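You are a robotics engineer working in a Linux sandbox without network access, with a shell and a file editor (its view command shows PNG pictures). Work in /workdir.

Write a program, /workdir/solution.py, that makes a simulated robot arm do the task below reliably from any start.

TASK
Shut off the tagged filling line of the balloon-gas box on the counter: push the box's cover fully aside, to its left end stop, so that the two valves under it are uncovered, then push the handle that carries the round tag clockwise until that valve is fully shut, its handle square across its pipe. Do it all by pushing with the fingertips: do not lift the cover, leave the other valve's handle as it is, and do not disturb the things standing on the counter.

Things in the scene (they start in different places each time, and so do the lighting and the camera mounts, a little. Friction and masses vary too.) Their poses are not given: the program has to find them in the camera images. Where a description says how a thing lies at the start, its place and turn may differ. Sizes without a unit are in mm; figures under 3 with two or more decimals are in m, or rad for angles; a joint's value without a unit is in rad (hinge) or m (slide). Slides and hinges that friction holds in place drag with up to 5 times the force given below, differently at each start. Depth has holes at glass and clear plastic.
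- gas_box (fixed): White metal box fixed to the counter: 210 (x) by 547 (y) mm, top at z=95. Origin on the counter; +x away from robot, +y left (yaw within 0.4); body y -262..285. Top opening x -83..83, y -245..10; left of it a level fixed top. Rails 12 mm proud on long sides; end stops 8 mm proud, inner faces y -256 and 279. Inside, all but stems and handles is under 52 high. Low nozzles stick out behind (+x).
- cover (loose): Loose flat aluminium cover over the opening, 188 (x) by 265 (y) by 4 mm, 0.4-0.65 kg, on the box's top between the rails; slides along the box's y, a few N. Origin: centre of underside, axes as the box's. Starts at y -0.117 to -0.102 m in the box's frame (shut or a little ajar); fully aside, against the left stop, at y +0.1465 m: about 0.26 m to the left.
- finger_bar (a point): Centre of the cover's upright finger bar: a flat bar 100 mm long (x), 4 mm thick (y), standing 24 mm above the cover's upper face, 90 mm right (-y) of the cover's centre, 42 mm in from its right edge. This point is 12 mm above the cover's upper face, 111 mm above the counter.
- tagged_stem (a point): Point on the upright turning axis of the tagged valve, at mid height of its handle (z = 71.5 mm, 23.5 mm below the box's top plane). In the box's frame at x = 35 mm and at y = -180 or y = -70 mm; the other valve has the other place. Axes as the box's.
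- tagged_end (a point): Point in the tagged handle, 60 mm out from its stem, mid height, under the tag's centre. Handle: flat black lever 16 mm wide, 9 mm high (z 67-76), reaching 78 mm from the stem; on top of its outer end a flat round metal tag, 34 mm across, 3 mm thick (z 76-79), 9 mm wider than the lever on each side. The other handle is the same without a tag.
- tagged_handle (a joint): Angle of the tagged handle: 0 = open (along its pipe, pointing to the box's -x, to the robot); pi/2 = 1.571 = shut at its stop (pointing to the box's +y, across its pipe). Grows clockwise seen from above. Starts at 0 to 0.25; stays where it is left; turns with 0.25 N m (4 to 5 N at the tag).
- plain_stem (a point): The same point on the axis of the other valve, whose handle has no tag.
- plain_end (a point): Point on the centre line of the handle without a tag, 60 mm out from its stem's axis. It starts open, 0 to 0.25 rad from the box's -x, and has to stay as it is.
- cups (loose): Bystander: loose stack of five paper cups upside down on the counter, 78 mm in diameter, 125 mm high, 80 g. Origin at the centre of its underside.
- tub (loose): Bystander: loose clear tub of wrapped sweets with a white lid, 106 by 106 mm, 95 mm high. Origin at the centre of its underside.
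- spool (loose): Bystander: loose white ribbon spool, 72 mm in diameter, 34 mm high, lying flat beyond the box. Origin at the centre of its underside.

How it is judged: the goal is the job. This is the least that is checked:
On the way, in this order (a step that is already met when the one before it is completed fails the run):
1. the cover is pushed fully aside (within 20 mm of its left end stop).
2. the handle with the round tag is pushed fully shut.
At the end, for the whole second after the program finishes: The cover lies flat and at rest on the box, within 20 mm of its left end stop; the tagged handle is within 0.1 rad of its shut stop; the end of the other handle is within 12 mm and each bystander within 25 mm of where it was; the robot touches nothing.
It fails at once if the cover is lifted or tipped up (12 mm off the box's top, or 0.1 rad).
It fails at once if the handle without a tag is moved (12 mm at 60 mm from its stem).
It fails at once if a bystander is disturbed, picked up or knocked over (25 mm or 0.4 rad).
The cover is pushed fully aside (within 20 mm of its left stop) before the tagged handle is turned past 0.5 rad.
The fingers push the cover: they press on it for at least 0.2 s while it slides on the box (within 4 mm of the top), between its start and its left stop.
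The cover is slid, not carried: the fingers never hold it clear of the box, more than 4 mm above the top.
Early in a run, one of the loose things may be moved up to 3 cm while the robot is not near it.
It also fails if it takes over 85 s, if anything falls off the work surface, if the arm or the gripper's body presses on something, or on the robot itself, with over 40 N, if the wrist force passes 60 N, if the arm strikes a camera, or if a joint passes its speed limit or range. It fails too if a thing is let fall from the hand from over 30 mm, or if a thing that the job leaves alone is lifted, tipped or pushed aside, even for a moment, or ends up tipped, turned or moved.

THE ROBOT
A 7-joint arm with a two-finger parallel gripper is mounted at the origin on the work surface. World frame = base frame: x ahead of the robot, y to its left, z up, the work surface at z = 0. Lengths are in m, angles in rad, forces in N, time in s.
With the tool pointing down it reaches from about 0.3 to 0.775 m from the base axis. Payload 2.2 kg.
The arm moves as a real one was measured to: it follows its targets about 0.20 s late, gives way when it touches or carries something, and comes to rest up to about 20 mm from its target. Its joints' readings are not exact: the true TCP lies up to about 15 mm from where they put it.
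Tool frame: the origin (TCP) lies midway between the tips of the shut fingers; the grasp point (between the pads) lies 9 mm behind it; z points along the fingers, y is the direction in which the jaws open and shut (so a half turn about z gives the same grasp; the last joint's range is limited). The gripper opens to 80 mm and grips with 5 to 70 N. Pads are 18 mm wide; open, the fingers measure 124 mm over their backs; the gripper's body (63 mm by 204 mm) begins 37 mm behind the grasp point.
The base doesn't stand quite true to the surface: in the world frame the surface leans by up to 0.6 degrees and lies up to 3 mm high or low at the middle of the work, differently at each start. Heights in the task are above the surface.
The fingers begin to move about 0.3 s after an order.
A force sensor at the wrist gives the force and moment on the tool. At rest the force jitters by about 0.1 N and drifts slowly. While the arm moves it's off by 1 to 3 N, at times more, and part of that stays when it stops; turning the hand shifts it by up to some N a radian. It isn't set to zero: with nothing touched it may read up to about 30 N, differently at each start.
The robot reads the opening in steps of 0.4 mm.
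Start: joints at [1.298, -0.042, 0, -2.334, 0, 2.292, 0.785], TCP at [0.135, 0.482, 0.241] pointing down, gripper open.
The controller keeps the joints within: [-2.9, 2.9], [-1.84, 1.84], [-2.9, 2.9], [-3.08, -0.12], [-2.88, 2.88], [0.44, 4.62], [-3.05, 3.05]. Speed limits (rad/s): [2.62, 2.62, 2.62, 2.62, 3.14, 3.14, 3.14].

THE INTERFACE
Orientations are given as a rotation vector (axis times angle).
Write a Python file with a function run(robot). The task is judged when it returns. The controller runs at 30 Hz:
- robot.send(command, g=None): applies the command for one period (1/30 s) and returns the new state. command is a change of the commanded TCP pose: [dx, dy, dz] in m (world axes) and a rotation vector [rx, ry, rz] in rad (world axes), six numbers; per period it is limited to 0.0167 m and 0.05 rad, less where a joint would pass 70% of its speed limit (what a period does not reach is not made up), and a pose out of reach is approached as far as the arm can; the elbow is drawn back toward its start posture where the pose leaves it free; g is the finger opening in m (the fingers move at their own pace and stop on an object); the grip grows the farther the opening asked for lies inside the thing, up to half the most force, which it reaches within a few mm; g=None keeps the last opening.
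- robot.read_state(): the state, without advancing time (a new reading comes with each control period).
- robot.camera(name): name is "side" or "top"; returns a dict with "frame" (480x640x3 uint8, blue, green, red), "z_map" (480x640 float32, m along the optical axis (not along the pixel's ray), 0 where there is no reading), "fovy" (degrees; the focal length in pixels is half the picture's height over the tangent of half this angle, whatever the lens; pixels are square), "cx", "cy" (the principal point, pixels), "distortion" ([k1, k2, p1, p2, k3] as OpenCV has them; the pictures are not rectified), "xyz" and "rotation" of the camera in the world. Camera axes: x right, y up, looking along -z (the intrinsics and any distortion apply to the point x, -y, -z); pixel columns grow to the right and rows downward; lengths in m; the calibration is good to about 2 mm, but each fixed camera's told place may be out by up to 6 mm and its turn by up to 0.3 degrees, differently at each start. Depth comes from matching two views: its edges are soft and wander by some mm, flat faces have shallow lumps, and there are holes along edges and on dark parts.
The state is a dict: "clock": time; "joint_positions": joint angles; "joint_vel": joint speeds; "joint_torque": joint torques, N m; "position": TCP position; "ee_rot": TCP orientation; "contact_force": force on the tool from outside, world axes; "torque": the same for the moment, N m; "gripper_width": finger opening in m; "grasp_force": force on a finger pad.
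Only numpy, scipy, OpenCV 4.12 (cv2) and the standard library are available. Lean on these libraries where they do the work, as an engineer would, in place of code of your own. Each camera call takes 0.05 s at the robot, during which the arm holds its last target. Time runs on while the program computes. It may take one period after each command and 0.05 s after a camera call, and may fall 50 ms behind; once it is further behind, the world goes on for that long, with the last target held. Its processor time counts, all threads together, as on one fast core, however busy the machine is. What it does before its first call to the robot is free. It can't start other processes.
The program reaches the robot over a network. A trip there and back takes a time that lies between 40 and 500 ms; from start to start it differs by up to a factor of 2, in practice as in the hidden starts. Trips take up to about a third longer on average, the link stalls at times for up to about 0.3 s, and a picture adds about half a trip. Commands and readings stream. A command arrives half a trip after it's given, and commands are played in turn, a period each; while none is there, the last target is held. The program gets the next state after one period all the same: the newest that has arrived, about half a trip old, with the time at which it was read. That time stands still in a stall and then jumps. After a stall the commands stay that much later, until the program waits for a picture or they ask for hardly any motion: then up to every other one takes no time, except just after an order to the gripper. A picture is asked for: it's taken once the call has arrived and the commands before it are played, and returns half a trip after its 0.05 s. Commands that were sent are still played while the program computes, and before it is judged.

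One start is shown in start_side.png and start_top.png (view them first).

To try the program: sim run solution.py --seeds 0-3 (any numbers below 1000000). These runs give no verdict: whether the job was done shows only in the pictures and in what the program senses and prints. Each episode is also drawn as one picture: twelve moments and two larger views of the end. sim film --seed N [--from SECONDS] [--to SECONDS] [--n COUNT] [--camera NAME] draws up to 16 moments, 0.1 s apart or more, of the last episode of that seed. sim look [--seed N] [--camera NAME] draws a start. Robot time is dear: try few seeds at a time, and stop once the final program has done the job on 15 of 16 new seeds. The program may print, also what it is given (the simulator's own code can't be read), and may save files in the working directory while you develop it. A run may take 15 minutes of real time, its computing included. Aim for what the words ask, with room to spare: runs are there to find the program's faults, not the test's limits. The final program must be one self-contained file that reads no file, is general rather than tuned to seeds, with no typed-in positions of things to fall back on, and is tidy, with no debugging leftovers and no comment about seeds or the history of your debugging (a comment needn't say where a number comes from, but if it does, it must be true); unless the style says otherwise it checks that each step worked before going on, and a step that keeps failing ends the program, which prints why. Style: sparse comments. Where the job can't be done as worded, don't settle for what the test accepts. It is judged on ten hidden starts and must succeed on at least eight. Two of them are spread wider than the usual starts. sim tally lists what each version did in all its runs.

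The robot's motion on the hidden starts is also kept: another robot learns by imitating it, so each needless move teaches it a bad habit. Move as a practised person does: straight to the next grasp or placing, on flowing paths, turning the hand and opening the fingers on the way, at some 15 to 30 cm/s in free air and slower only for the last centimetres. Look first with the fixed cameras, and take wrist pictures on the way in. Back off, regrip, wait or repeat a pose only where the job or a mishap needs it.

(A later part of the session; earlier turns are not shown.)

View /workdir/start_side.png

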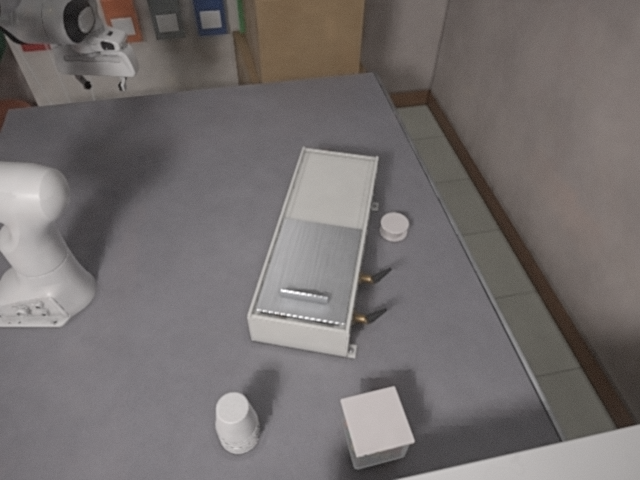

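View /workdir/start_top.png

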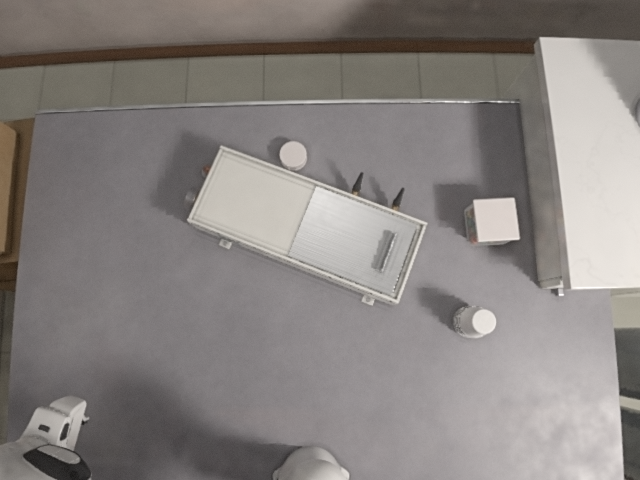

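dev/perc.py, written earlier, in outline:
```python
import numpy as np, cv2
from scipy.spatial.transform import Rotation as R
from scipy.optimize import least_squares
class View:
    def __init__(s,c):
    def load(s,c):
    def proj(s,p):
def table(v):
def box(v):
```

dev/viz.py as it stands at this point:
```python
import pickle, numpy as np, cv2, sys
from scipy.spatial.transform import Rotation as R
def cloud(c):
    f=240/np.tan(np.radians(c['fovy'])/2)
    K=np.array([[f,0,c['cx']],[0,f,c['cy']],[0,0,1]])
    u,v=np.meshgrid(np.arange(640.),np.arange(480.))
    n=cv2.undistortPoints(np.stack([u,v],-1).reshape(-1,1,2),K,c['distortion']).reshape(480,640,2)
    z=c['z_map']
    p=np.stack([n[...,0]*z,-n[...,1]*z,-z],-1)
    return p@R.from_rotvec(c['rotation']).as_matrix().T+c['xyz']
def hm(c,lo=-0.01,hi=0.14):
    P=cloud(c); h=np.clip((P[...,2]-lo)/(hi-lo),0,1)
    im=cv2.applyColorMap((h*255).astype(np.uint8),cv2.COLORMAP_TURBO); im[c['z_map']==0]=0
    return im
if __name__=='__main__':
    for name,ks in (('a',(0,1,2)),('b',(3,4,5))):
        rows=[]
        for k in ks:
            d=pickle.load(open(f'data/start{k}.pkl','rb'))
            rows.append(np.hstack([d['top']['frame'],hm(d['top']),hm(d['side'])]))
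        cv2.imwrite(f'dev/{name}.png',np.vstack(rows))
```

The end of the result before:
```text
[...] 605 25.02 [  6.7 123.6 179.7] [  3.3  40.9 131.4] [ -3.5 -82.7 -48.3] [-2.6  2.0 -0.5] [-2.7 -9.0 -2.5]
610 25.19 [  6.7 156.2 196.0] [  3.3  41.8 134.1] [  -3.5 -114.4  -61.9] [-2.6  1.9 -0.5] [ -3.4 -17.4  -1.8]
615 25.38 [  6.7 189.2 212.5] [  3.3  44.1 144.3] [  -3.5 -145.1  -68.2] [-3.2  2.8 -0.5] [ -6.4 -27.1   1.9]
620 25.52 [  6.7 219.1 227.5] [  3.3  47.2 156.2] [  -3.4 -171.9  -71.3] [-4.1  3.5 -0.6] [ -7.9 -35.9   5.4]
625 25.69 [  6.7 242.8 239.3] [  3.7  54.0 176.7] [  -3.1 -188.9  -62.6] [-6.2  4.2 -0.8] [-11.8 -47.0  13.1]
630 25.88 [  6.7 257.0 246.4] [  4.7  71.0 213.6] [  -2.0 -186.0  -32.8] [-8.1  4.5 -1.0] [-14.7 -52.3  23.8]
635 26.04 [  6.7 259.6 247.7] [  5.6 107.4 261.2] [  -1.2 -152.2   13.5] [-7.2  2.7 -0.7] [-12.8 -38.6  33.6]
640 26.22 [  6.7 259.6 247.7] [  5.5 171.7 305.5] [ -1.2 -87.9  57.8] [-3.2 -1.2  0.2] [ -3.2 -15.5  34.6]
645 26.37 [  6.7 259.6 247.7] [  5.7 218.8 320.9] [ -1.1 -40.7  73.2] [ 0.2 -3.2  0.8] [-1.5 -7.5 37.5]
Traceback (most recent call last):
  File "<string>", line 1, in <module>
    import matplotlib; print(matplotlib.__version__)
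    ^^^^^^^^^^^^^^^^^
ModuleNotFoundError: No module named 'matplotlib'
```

```bash
cd /workdir; cat > dev/kin.py <<'E'
import numpy as np
from scipy.spatial.transform import Rotation as R
DH=[(0,.333,0),(0,0,-np.pi/2),(0,.316,np.pi/2),(.0825,0,np.pi/2),(-.0825,.384,-np.pi/2),(0,0,np.pi/2),(.088,0,np.pi/2)]
Q0=np.array([1.298,-.042,0,-2.334,0,2.292,.785])
def frames(q):
    T=np.eye(4);out=[]
    for (a,d,al),t in zip(DH,q):
        ca,sa,c,s=np.cos(al),np.sin(al),np.cos(t),np.sin(t)
        T=T@np.array([[c,-s,0,a],[s*ca,c*ca,-sa,-d*sa],[s*sa,c*sa,ca,d*ca],[0,0,0,1]]);out.append(T)
    return np.array(out)
RZ=R.from_rotvec([0,0,-np.pi/4]).as_matrix()
def fk(q,L=.107+.1124):
    F=frames(q);p=F[6,:3,3]+F[6,:3,2]*L
    J=np.vstack([np.cross(F[:,:3,2],p-F[:,:3,3]).T,F[:,:3,2].T])
    return p,F[6,:3,:3]@RZ,J
def ik(p,Rm,q,n=3,g=.5):
    for _ in range(n):
        p0,R0,J=fk(q);Ji=np.linalg.pinv(J)
        q=q+Ji@np.r_[p-p0,R.from_matrix(Rm@R0.T).as_rotvec()]+g*(np.eye(7)-Ji@J)@(Q0-q)
    return q
E
cat > dev/an1.py <<'E'
import pickle,sys;from kin import *
np.set_printoptions(precision=2,suppress=True,linewidth=220,floatmode='fixed')
d=pickle.load(open(sys.argv[1],'rb'))
print(fk(Q0)[0]*1e3,R.from_matrix(fk(Q0)[1]).as_rotvec())
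q=Q0
for i,(p,r,s) in enumerate(d['log'][:560]):
    q=ik(p,R.from_rotvec(r).as_matrix(),q)
    if i%10==0:
        qm=s['joint_positions'];a,b,J=fk(qm)
        print(i,np.abs(a-s['position']).max().round(4),np.degrees(qm),np.degrees(q-qm),s['joint_torque'])
E
python3 dev/an1.py data/exp_582_135.pkl
```

```bash
cd /workdir; cat > dev/v2.py <<'E'
import pickle,glob;from perc import *;from viz import hm
rows=[]
for f in sorted(glob.glob('data/exp_*'))[:3]:
    d=pickle.load(open(f,'rb'));Rb,o=d['Rb'],d['o']
    for t in ('hover','end'):
      row=[]
      for n in ('top','side'):
        c=d['pics'][t][n];v=View(c);p=d['pics'][t]['state']['position']
        u=v.proj(p);u0=v.proj(p+Rb@[0,-.05 if t=='end' else 0,.02]).astype(int)
        for im in (c['frame'],hm(c,.04,.25)):
            im=cv2.resize(cv2.getRectSubPix(im,(160,120),(float(u0[0]),float(u0[1]))),None,fx=3,fy=3,interpolation=cv2.INTER_CUBIC)
            cv2.drawMarker(im,tuple(((u-u0+[80,60])*3).astype(int).tolist()),(0,255,0),0,8);row.append(im)
      rows.append(np.hstack(row))
cv2.imwrite('dev/a.png',np.vstack(rows[:4]))
E
python3 dev/v2.py
```

View /workdir/dev/a.png

```text
[134.72 481.53 241.19] [ 2.50  1.90 -0.00]
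0 0.0002 [  74.36   -2.27    0.01 -134.07   -0.00  131.32   45.00] [-0.01  0.17 -0.02  0.80 -0.00 -0.62 -0.03] [ -0.02 -27.78  -0.02  21.61   0.50   2.58  -0.03]
10 0.0002 [  74.36   -2.27    0.01 -134.07   -0.00  131.32   45.00] [-0.82 -1.65 -0.93 -1.78 -0.11  0.16 -1.60] [ -0.15 -27.79  -0.03  21.64   0.46   2.59  -0.01]
20 0.0002 [  74.22   -2.27   -0.25 -134.48   -0.00  131.32   44.98] [-2.71 -5.80 -3.21 -7.09 -0.74  1.81 -5.48] [ -1.08 -29.45  -0.99  21.12   0.20   2.88  -0.36]
30 0.0002 [  72.71   -3.77   -1.80 -137.28    0.00  131.59   42.52] [ -4.59  -9.53  -6.02 -11.22  -2.68   3.42  -8.94] [ -1.10 -28.82  -1.05  20.78  -0.07   3.28  -0.35]
40 0.0002 [  69.34   -8.36   -4.93 -143.59   -0.66  133.20   37.03] [ -6.48  -9.64  -9.01 -10.96  -5.75   3.53 -11.26] [ -1.09 -25.31  -0.83  20.53  -0.37   3.24  -0.38]
50 0.0002 [  63.88  -13.55   -9.47 -150.52   -3.11  135.08   29.46] [ -7.83  -6.58 -12.01  -7.23  -7.96   3.31 -13.49] [ -1.02 -21.38  -0.23  20.21  -0.42   3.25  -0.37]
60 0.0002 [  56.32  -17.26  -15.04 -155.59   -6.58  136.91   19.79] [ -6.45  -0.89 -14.92  -1.44  -7.56   3.52 -15.43] [ -0.93 -18.30   0.60  19.89  -0.38   3.26  -0.44]
70 0.0002 [  47.75  -18.01  -21.21 -157.44   -9.38  138.93    8.03] [ -1.78   5.79 -16.77   4.64  -2.80   3.75 -17.08] [ -0.82 -15.67   1.45  19.55  -0.36   3.32  -0.31]
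80 0.0002 [  40.14  -15.99  -27.19 -156.69   -9.78  141.52   -4.94] [  0.18  12.54 -13.21  10.14   6.41   2.56 -19.45] [ -0.54 -15.23   1.94  20.96   0.84   3.36  -0.33]
90 0.0002 [  34.45   -9.63  -31.27 -151.90   -6.37  143.25  -17.86] [ -4.78  14.02  -3.91  11.95  11.25   0.41 -18.32] [ -0.81 -17.99   1.31  20.52   1.34   3.32  -0.38]
100 0.0002 [  28.63   -1.52  -32.10 -145.22    0.74  143.62  -30.33] [ -6.21  10.37   0.97   9.96   7.51  -0.83 -11.34] [ -0.87 -22.36   0.49  20.41   1.24   3.22  -0.36]
110 0.0002 [  23.68    4.13  -30.99 -140.21    5.01  143.62  -37.40] [-2.86  5.67  0.76  6.05  3.81 -1.07 -5.31] [ -0.58 -25.64  -0.09  20.43   1.16   2.65  -0.35]
120 0.0002 [  18.22    8.19  -27.64 -136.37    6.85  143.62  -40.88] [ 2.60  1.61 -2.59  2.20  1.97 -1.07 -1.83] [ -0.41 -28.80  -0.91  20.36   1.17   2.31  -0.30]
130 0.0002 [  14.88    8.81  -24.35 -135.65    6.85  143.62  -40.99] [ 5.94  1.00 -5.87  1.48  1.96 -1.07 -1.71] [ -0.87 -29.50  -1.30  20.54   0.72   2.35  -0.25]
140 0.0002 [   8.89    8.81  -18.42 -135.41    6.85  143.62  -40.99] [ 11.71   1.19 -11.58   1.30   2.09  -0.95  -1.80] [ -0.92 -30.90  -0.70  20.59  -0.37   2.39  -0.15]
150 0.0002 [   8.85    8.81  -18.38 -135.41    6.85  143.62  -40.99] [ 9.12  3.30 -8.85  1.98  3.29  0.41 -2.62] [ -1.14 -30.78  -0.67  20.57  -0.46   2.48  -0.11]
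160 0.0002 [   7.01    9.25  -16.51 -135.28    6.85  143.62  -40.99] [ 9.56  3.94 -9.25  2.23  3.78  1.10 -2.96] [ -0.97 -30.19  -0.62  20.39  -0.13   3.27  -0.16]
170 0.0002 [   4.97   11.11  -14.43 -134.57    6.85  144.32  -40.99] [ 11.60   2.07 -11.33   1.52   3.78   0.40  -2.96] [ -1.02 -32.21  -0.76  20.25  -0.12   3.36  -0.14]
180 0.0002 [   3.24   11.67  -12.71 -134.18    6.81  144.51  -40.99] [ 12.54   2.10 -12.20   1.10   4.12   0.85  -3.16] [ -0.99 -32.34  -0.55  19.97  -0.48   3.26  -0.04]
190 0.0002 [   1.65   11.76  -11.17 -134.14    6.48  144.67  -40.99] [ 12.97   2.86 -12.47   1.01   4.81   1.61  -3.42] [ -0.89 -32.00  -0.37  19.60  -0.44   3.24   0.05]
200 0.0002 [   0.41   12.50   -9.91 -134.14    6.36  145.45  -40.99] [ 13.02   2.97 -12.45   1.00   5.24   1.74  -3.63] [ -0.91 -32.60  -0.40  19.48  -0.45   3.30   0.01]
210 0.0002 [  -0.88   13.47   -8.60 -134.14    6.22  146.44  -40.99] [ 13.09   2.86 -12.45   1.01   5.62   1.66  -3.80] [ -0.96 -32.95  -0.24  19.20  -0.47   3.31   0.06]
220 0.0002 [  -1.80   14.22   -7.67 -134.14    6.10  147.22  -40.99] [ 12.77   2.97 -12.06   1.03   5.92   1.80  -3.93] [ -0.97 -33.18  -0.14  18.98  -0.45   3.28   0.06]
230 0.0002 [  -2.79   15.14   -6.66 -134.14    5.95  148.17  -40.99] [ 12.50   2.92 -11.72   1.08   6.16   1.75  -4.00] [ -0.93 -33.46  -0.10  18.78  -0.48   3.26   0.15]
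240 0.0002 [  -3.70   15.86   -5.76 -134.12    5.78  148.98  -40.99] [ 12.47   2.81 -11.65   1.11   6.34   1.58  -4.00] [ -0.87 -32.42   0.08  18.06  -0.40   3.27   0.26]
250 0.0002 [  -4.41   15.91   -5.09 -134.12    5.62  149.29  -40.99] [ 13.19   2.76 -12.32   1.11   6.50   1.28  -4.00] [ -0.91 -30.69   0.30  17.00  -0.48   3.16   0.30]
260 0.0002 [  -5.78   15.92   -3.79 -134.12    4.99  149.50  -40.82] [ 14.73   2.62 -13.81   1.10   7.12   0.93  -4.17] [ -1.00 -30.76   0.35  17.02  -0.50   3.12   0.36]
270 0.0002 [  -5.78   15.92   -3.79 -134.12    4.99  149.50  -40.82] [ 15.65   2.00 -14.78   1.05   7.10   0.28  -4.15] [ -0.98 -30.90   0.37  17.08  -0.50   3.20   0.36]
280 0.0002 [  -6.05   15.92   -3.52 -134.11    4.73  149.50  -40.63] [ 16.83   1.38 -16.01   1.01   7.29  -0.37  -4.29] [ -0.98 -32.21   0.31  17.65  -0.45   3.04   0.26]
290 0.0002 [  -6.44   15.92   -3.14 -134.08    4.42  149.50  -40.39] [ 18.11   0.76 -17.34   0.96   7.49  -1.02  -4.45] [ -1.10 -33.75   0.38  18.29  -0.53   2.86   0.38]
300 0.0002 [  -6.76   15.92   -2.84 -134.06    4.18  149.50  -40.21] [ 19.31   0.15 -18.59   0.93   7.59  -1.67  -4.53] [ -0.98 -35.00   0.37  18.98  -0.49   2.72   0.38]
310 0.0002 [  -7.06   15.92   -2.58 -133.88    3.95  149.50  -40.06] [ 20.48  -0.46 -19.78   0.75   7.64  -2.32  -4.56] [ -0.93 -35.99   0.44  19.04  -0.49   2.45   0.40]
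320 0.0002 [  -7.30   15.73   -2.36 -133.75    3.78  149.50  -39.93] [ 21.57  -0.88 -20.91   0.62   7.59  -2.97  -4.53] [ -1.00 -36.06   0.57  19.13  -0.44   2.14   0.34]
330 0.0002 [  -7.54   15.09   -2.15 -133.75    3.60  149.00  -39.80] [ 22.08  -0.42 -21.41   0.63   7.70  -2.67  -4.62] [ -0.95 -35.90   0.49  19.25  -0.46   2.11   0.40]
340 0.0002 [  -7.75   14.51   -1.96 -133.75    3.47  148.47  -39.70] [ 22.32   0.16 -21.58   0.64   7.83  -2.14  -4.65] [ -0.99 -35.46   0.55  19.13  -0.47   2.07   0.37]
350 0.0002 [  -7.93   14.48   -1.79 -133.75    3.39  148.42  -39.65] [ 23.55   0.49 -21.05   1.20   7.74  -2.28  -2.78] [ -0.92 -35.55   0.61  19.21  -0.51   2.15   0.38]
360 0.0002 [  -7.98   14.48   -1.14 -133.72    3.17  148.41  -38.84] [ 25.58   1.31 -20.10   2.66   7.62  -2.78   0.37] [  0.55 -35.44   1.17  19.57  -0.56   2.19   0.37]
370 0.0002 [  -7.11   14.48    0.32 -133.27    2.56  148.01  -35.92] [ 26.95   2.83 -19.30   4.87   7.75  -3.32   2.52] [  2.00 -34.77   2.15  20.12  -0.47   2.23   0.38]
380 0.0002 [  -3.91   14.85    1.61 -131.89    1.88  147.19  -30.97] [ 25.79   4.64 -18.06   7.26   7.82  -3.88   2.87] [  1.46 -34.24   1.86  20.27  -0.53   2.30   0.33]
390 0.0002 [  -0.60   16.36    2.57 -129.38    1.24  146.26  -26.25] [ 24.13   5.65 -16.72   9.12   7.79  -4.60   2.89] [  1.38 -35.53   2.07  20.55  -0.38   2.27   0.36]
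400 0.0002 [   3.27   18.76    3.32 -125.48    0.54  144.84  -21.12] [ 21.43   5.53 -15.77   9.19   7.90  -4.70   1.31] [  1.31 -37.09   2.22  20.84  -0.39   2.26   0.34]
410 0.0002 [   6.98   21.51    3.67 -120.94    0.02  143.06  -16.70] [ 18.29   4.08 -15.27   6.91   8.10  -3.80  -1.32] [  1.18 -38.80   2.32  21.18  -0.35   2.26   0.28]
420 0.0002 [   9.24   23.40    3.69 -117.78   -0.16  141.79  -14.32] [ 16.21   2.63 -15.03   4.51   8.17  -2.84  -3.13] [  0.79 -39.85   1.92  21.24  -0.29   2.34   0.33]
430 0.0002 [  10.13   24.38    3.69 -116.13   -0.16  141.11  -13.44] [ 15.54   2.17 -14.73   3.77   8.06  -2.52  -3.36] [  1.14 -40.21   1.79  21.36  -0.18   2.20   0.35]
440 0.0002 [  10.50   24.79    3.69 -115.43   -0.16  140.81  -13.07] [ 15.37   2.28 -14.44   3.98   7.93  -2.58  -3.08] [  1.51 -40.44   1.69  21.48  -0.19   2.27   0.30]
450 0.0002 [  11.17   25.33    3.68 -114.52   -0.16  140.46  -12.49] [ 14.91   2.28 -14.14   4.01   7.80  -2.61  -3.03] [  1.43 -40.76   1.34  21.56  -0.01   2.25   0.35]
460 0.0002 [  11.85   25.81    3.51 -113.69   -0.16  140.11  -12.02] [ 14.44   2.35 -13.68   4.15   7.68  -2.65  -2.87] [  1.44 -41.07   1.38  21.68   0.08   2.24   0.41]
470 0.0002 [  12.68   26.38    3.25 -112.69   -0.16  139.65  -11.46] [ 13.81   2.34 -13.15   4.13   7.55  -2.58  -2.80] [  1.66 -41.47   1.63  22.10   0.17   2.59   0.36]
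480 0.0002 [  13.16   26.55    2.83 -112.22   -0.16  138.84  -11.19] [ 13.54   2.75 -12.45   4.67   7.42  -2.17  -2.45] [  3.18 -41.59   2.98  22.82   0.21   2.83   0.35]
490 0.0002 [  13.62   26.71    2.44 -111.78   -0.16  138.11  -10.92] [ 13.28   3.17 -11.79   5.27   7.29  -1.86  -2.11] [  4.48 -41.61   4.27  23.60   0.27   3.20   0.30]
500 0.0002 [  14.09   26.91    2.01 -111.27   -0.16  137.28  -10.66] [ 13.00   3.57 -11.10   5.81   7.16  -1.46  -1.76] [  5.93 -41.87   5.64  24.41   0.36   3.61   0.30]
510 0.0002 [  14.52   27.11    1.63 -110.78   -0.24  136.48  -10.38] [ 12.78   3.99 -10.46   6.39   7.11  -1.10  -1.42] [  7.32 -42.02   6.90  25.17   0.48   4.19   0.32]
520 0.0002 [  14.94   27.33    1.27 -110.25   -0.43  135.63  -10.05] [12.55  4.40 -9.84  6.97  7.17 -0.71 -1.16] [  8.64 -42.25   8.23  26.04   0.76   4.57   0.27]
530 0.0002 [  15.35   27.55    0.93 -109.71   -0.64  134.78   -9.72] [12.30  4.69 -9.30  7.33  7.27 -0.23 -1.01] [  9.93 -42.49   9.54  26.89   1.01   5.05   0.30]
540 0.0002 [  15.77   27.81    0.58 -109.11   -0.87  133.84   -9.37] [11.88  4.43 -8.95  6.73  7.50  0.72 -1.36] [ 11.23 -42.74  10.85  27.76   1.29   5.61   0.35]
550 0.0002 [  16.29   27.98    0.11 -108.71   -0.97  133.21   -9.19] [11.36  4.23 -8.49  6.30  7.61  1.35 -1.56] [ 11.61 -42.82  10.97  28.03   1.46   5.78   0.29]
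```

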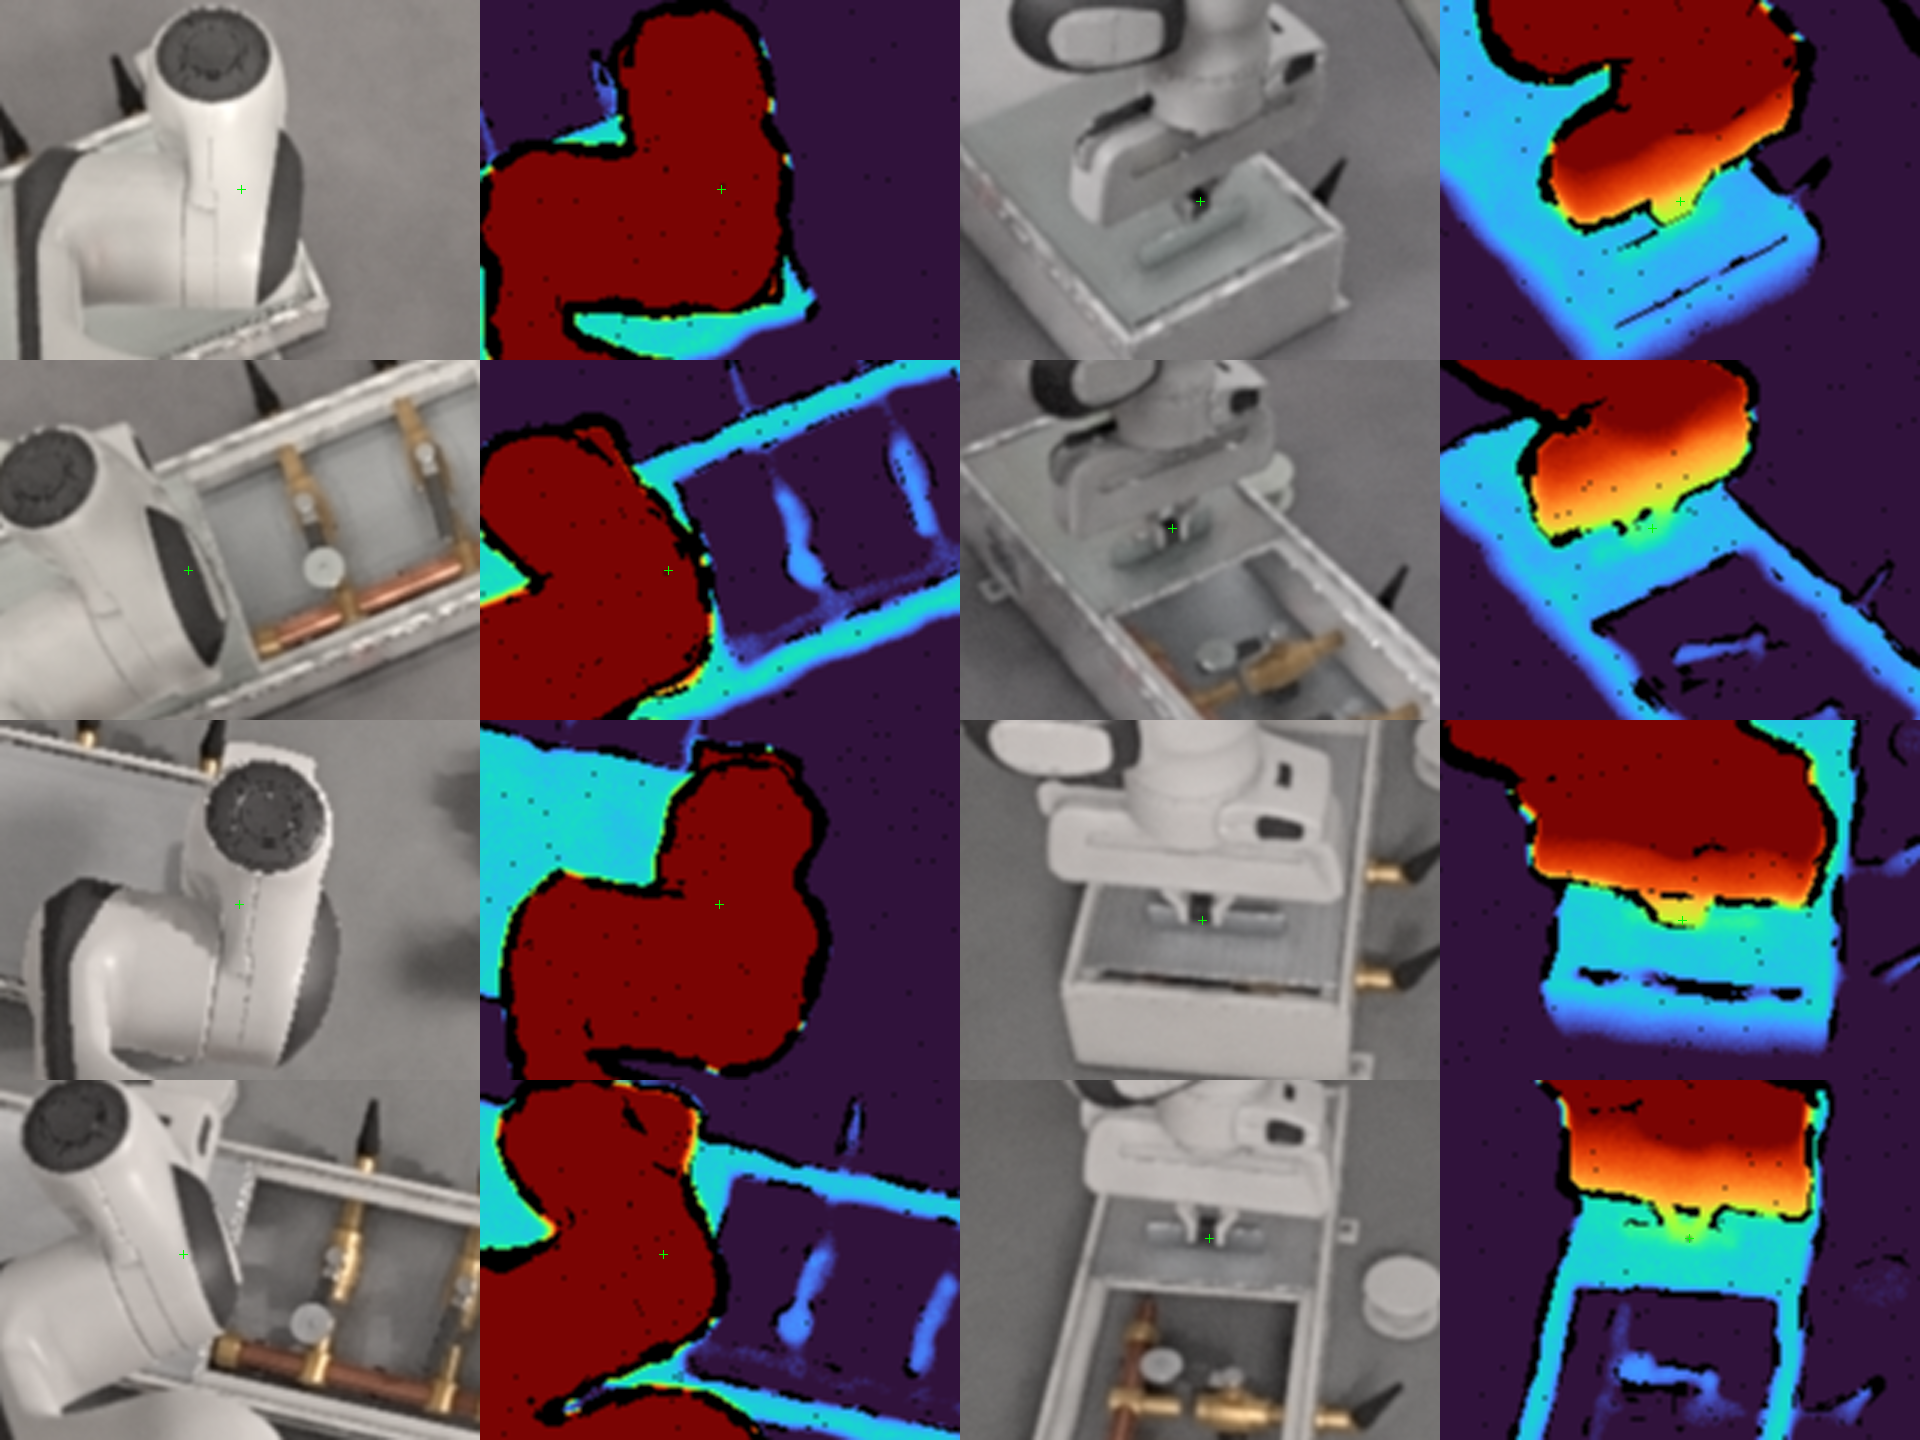

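```bash
cd /workdir; cat > dev/id.py <<'E'
import pickle,glob;from kin import *
from scipy.optimize import least_squares
np.set_printoptions(precision=3,suppress=True,linewidth=220)
D=[]
for f in sorted(glob.glob('data/exp_*')):
    d=pickle.load(open(f,'rb'));L=d['log'][:-60]
    clk=np.array([s['clock'] for _,_,s in L]); idx=np.arange(len(L))
    br=np.r_[0,np.where(np.diff(clk)>.7)[0]+1,len(L)]
    ph=np.zeros(len(L))
    for a,b in zip(br[:-1],br[1:]): ph[a:b]=(clk[a:b]-np.max(clk[a:b]-idx[a:b]/30))*30
    q=np.array([s['joint_positions'] for _,_,s in L]);qd=np.array([s['joint_vel'] for _,_,s in L]);tau=np.array([s['joint_torque'] for _,_,s in L])
    Fr=np.array([frames(x) for x in q]);Jt=np.array([fk(x)[2] for x in q])
    G=np.zeros((len(L),7,7,4))
    for k in range(7):
        for j in range(k+1):
            z=Fr[:,j,:3,2]
            G[:,j,k,0]=np.cross(z,Fr[:,k,:3,3]-Fr[:,j,:3,3])[:,2]
            for a in range(3): G[:,j,k,a+1]=np.cross(z,Fr[:,k,:3,a])[:,2]
    F=np.array([s['contact_force'] for _,_,s in L]);F-=F[0]
    D.append(dict(L=L,ph=ph,q=q,qd=qd,tau=tau,Jt=Jt,Fr=Fr,G=G.reshape(len(L),7,28),F=F,Rm=[R.from_rotvec(r).as_matrix() for _,r,_ in L]))
from functools import lru_cache
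@lru_cache(None)
def qc(k,g,w):
    q=Q0.copy();o=[]
    for (p,_,_),Rm in zip(D[k]['L'],D[k]['Rm']):
        for it in range(2):
            p0,R0,J=fk(q);Ji=np.linalg.pinv(J)
            q=q+Ji@np.r_[p-p0,R.from_matrix(Rm@R0.T).as_rotvec()]+(it==0)*g*(np.eye(7)-Ji@J)@((Q0-q)*[w,1,1,1,1,1,w])
        o.append(q)
    return np.array(o)
def fit(x,show=False):
    A=[];b=[]
    for k,d in enumerate(D):
        Q=qc(k,x[0],x[1]);n=len(Q)
        dq=np.array([np.interp(d['ph']-x[3+k],np.arange(n),Q[:,j]) for j in range(7)]).T-d['q']
        J=d['Jt'].copy();z=d['Fr'][:,6,:3,2]
        J[:,:3]+=np.cross(J[:,3:],-z[:,:,None]*x[2],axis=1)
        cols=[]
        for v in (dq,-d['qd']):
            cols+=[np.einsum('nij,nik,nk->nj',J[:,s],J[:,s],v)[...,None] for s in (slice(0,3),slice(3,6))]+[v[:,:,None]*np.eye(7)]
        A.append(np.concatenate(cols+[d['G']],2)[5:]);b.append(d['tau'][5:])
    A=np.concatenate(A);b=np.concatenate(b)
    c=np.linalg.lstsq(A.reshape(-1,A.shape[2]),b.ravel(),rcond=1e-7)[0];r=A@c-b
    if show: print(x,'\nK',c[:9],'\nD',c[9:18],'\nrms',r.std(0)); return c
    return r.ravel()
if __name__=='__main__':
    r=least_squares(fit,[.03,0.01,.11,6,6,6],x_scale=[.01,.1,.05,1,1,1],diff_step=1e-2,max_nfev=25,loss='soft_l1',f_scale=.2);c=fit(r.x,True)
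    for d in D:
        e=d['tau']-d['G']@c[18:]-0
        e=e+np.einsum('nij,ni->nj',d['Jt'][:,:3],d['F'])
        print([ (np.median(e[d['qd'][:,j]>.01,j]).round(2),np.median(e[d['qd'][:,j]<-.01,j]).round(2)) for j in range(7)])
E
time python3 dev/id.py | sed 's/np.float64//g'
```

```text
[ 0.02   0.014  0.092 10.267 10.783 10.239] 
K [434.559  11.478 -10.302  26.232   5.24   16.089  38.562  24.274   8.31 ] 
D [51.511  1.681 -4.19   5.507 -2.871  3.712  4.001  1.199  0.928] 
rms [0.57  0.179 0.44  0.214 0.215 0.143 0.059]
[((1.69), (0.82)), ((-1.31), (-3.69)), ((2.23), (0.13)), ((3.38), (1.72)), ((0.97), (-0.74)), ((1.41), (0.2)), ((0.36), (-0.38))]
[((0.65), (-1.1)), ((-0.78), (-2.76)), ((0.26), (-0.58)), ((2.32), (0.76)), ((0.73), (-0.92)), ((1.02), (-0.24)), ((0.34), (-0.36))]
[((0.67), (-0.85)), ((-1.17), (-3.07)), ((0.56), (-0.61)), ((2.86), (1.02)), ((0.76), (-0.91)), ((1.17), (-0.06)), ((0.35), (-0.36))]

real	1m25.620s
user	1m55.317s
sys	0m1.006s
```

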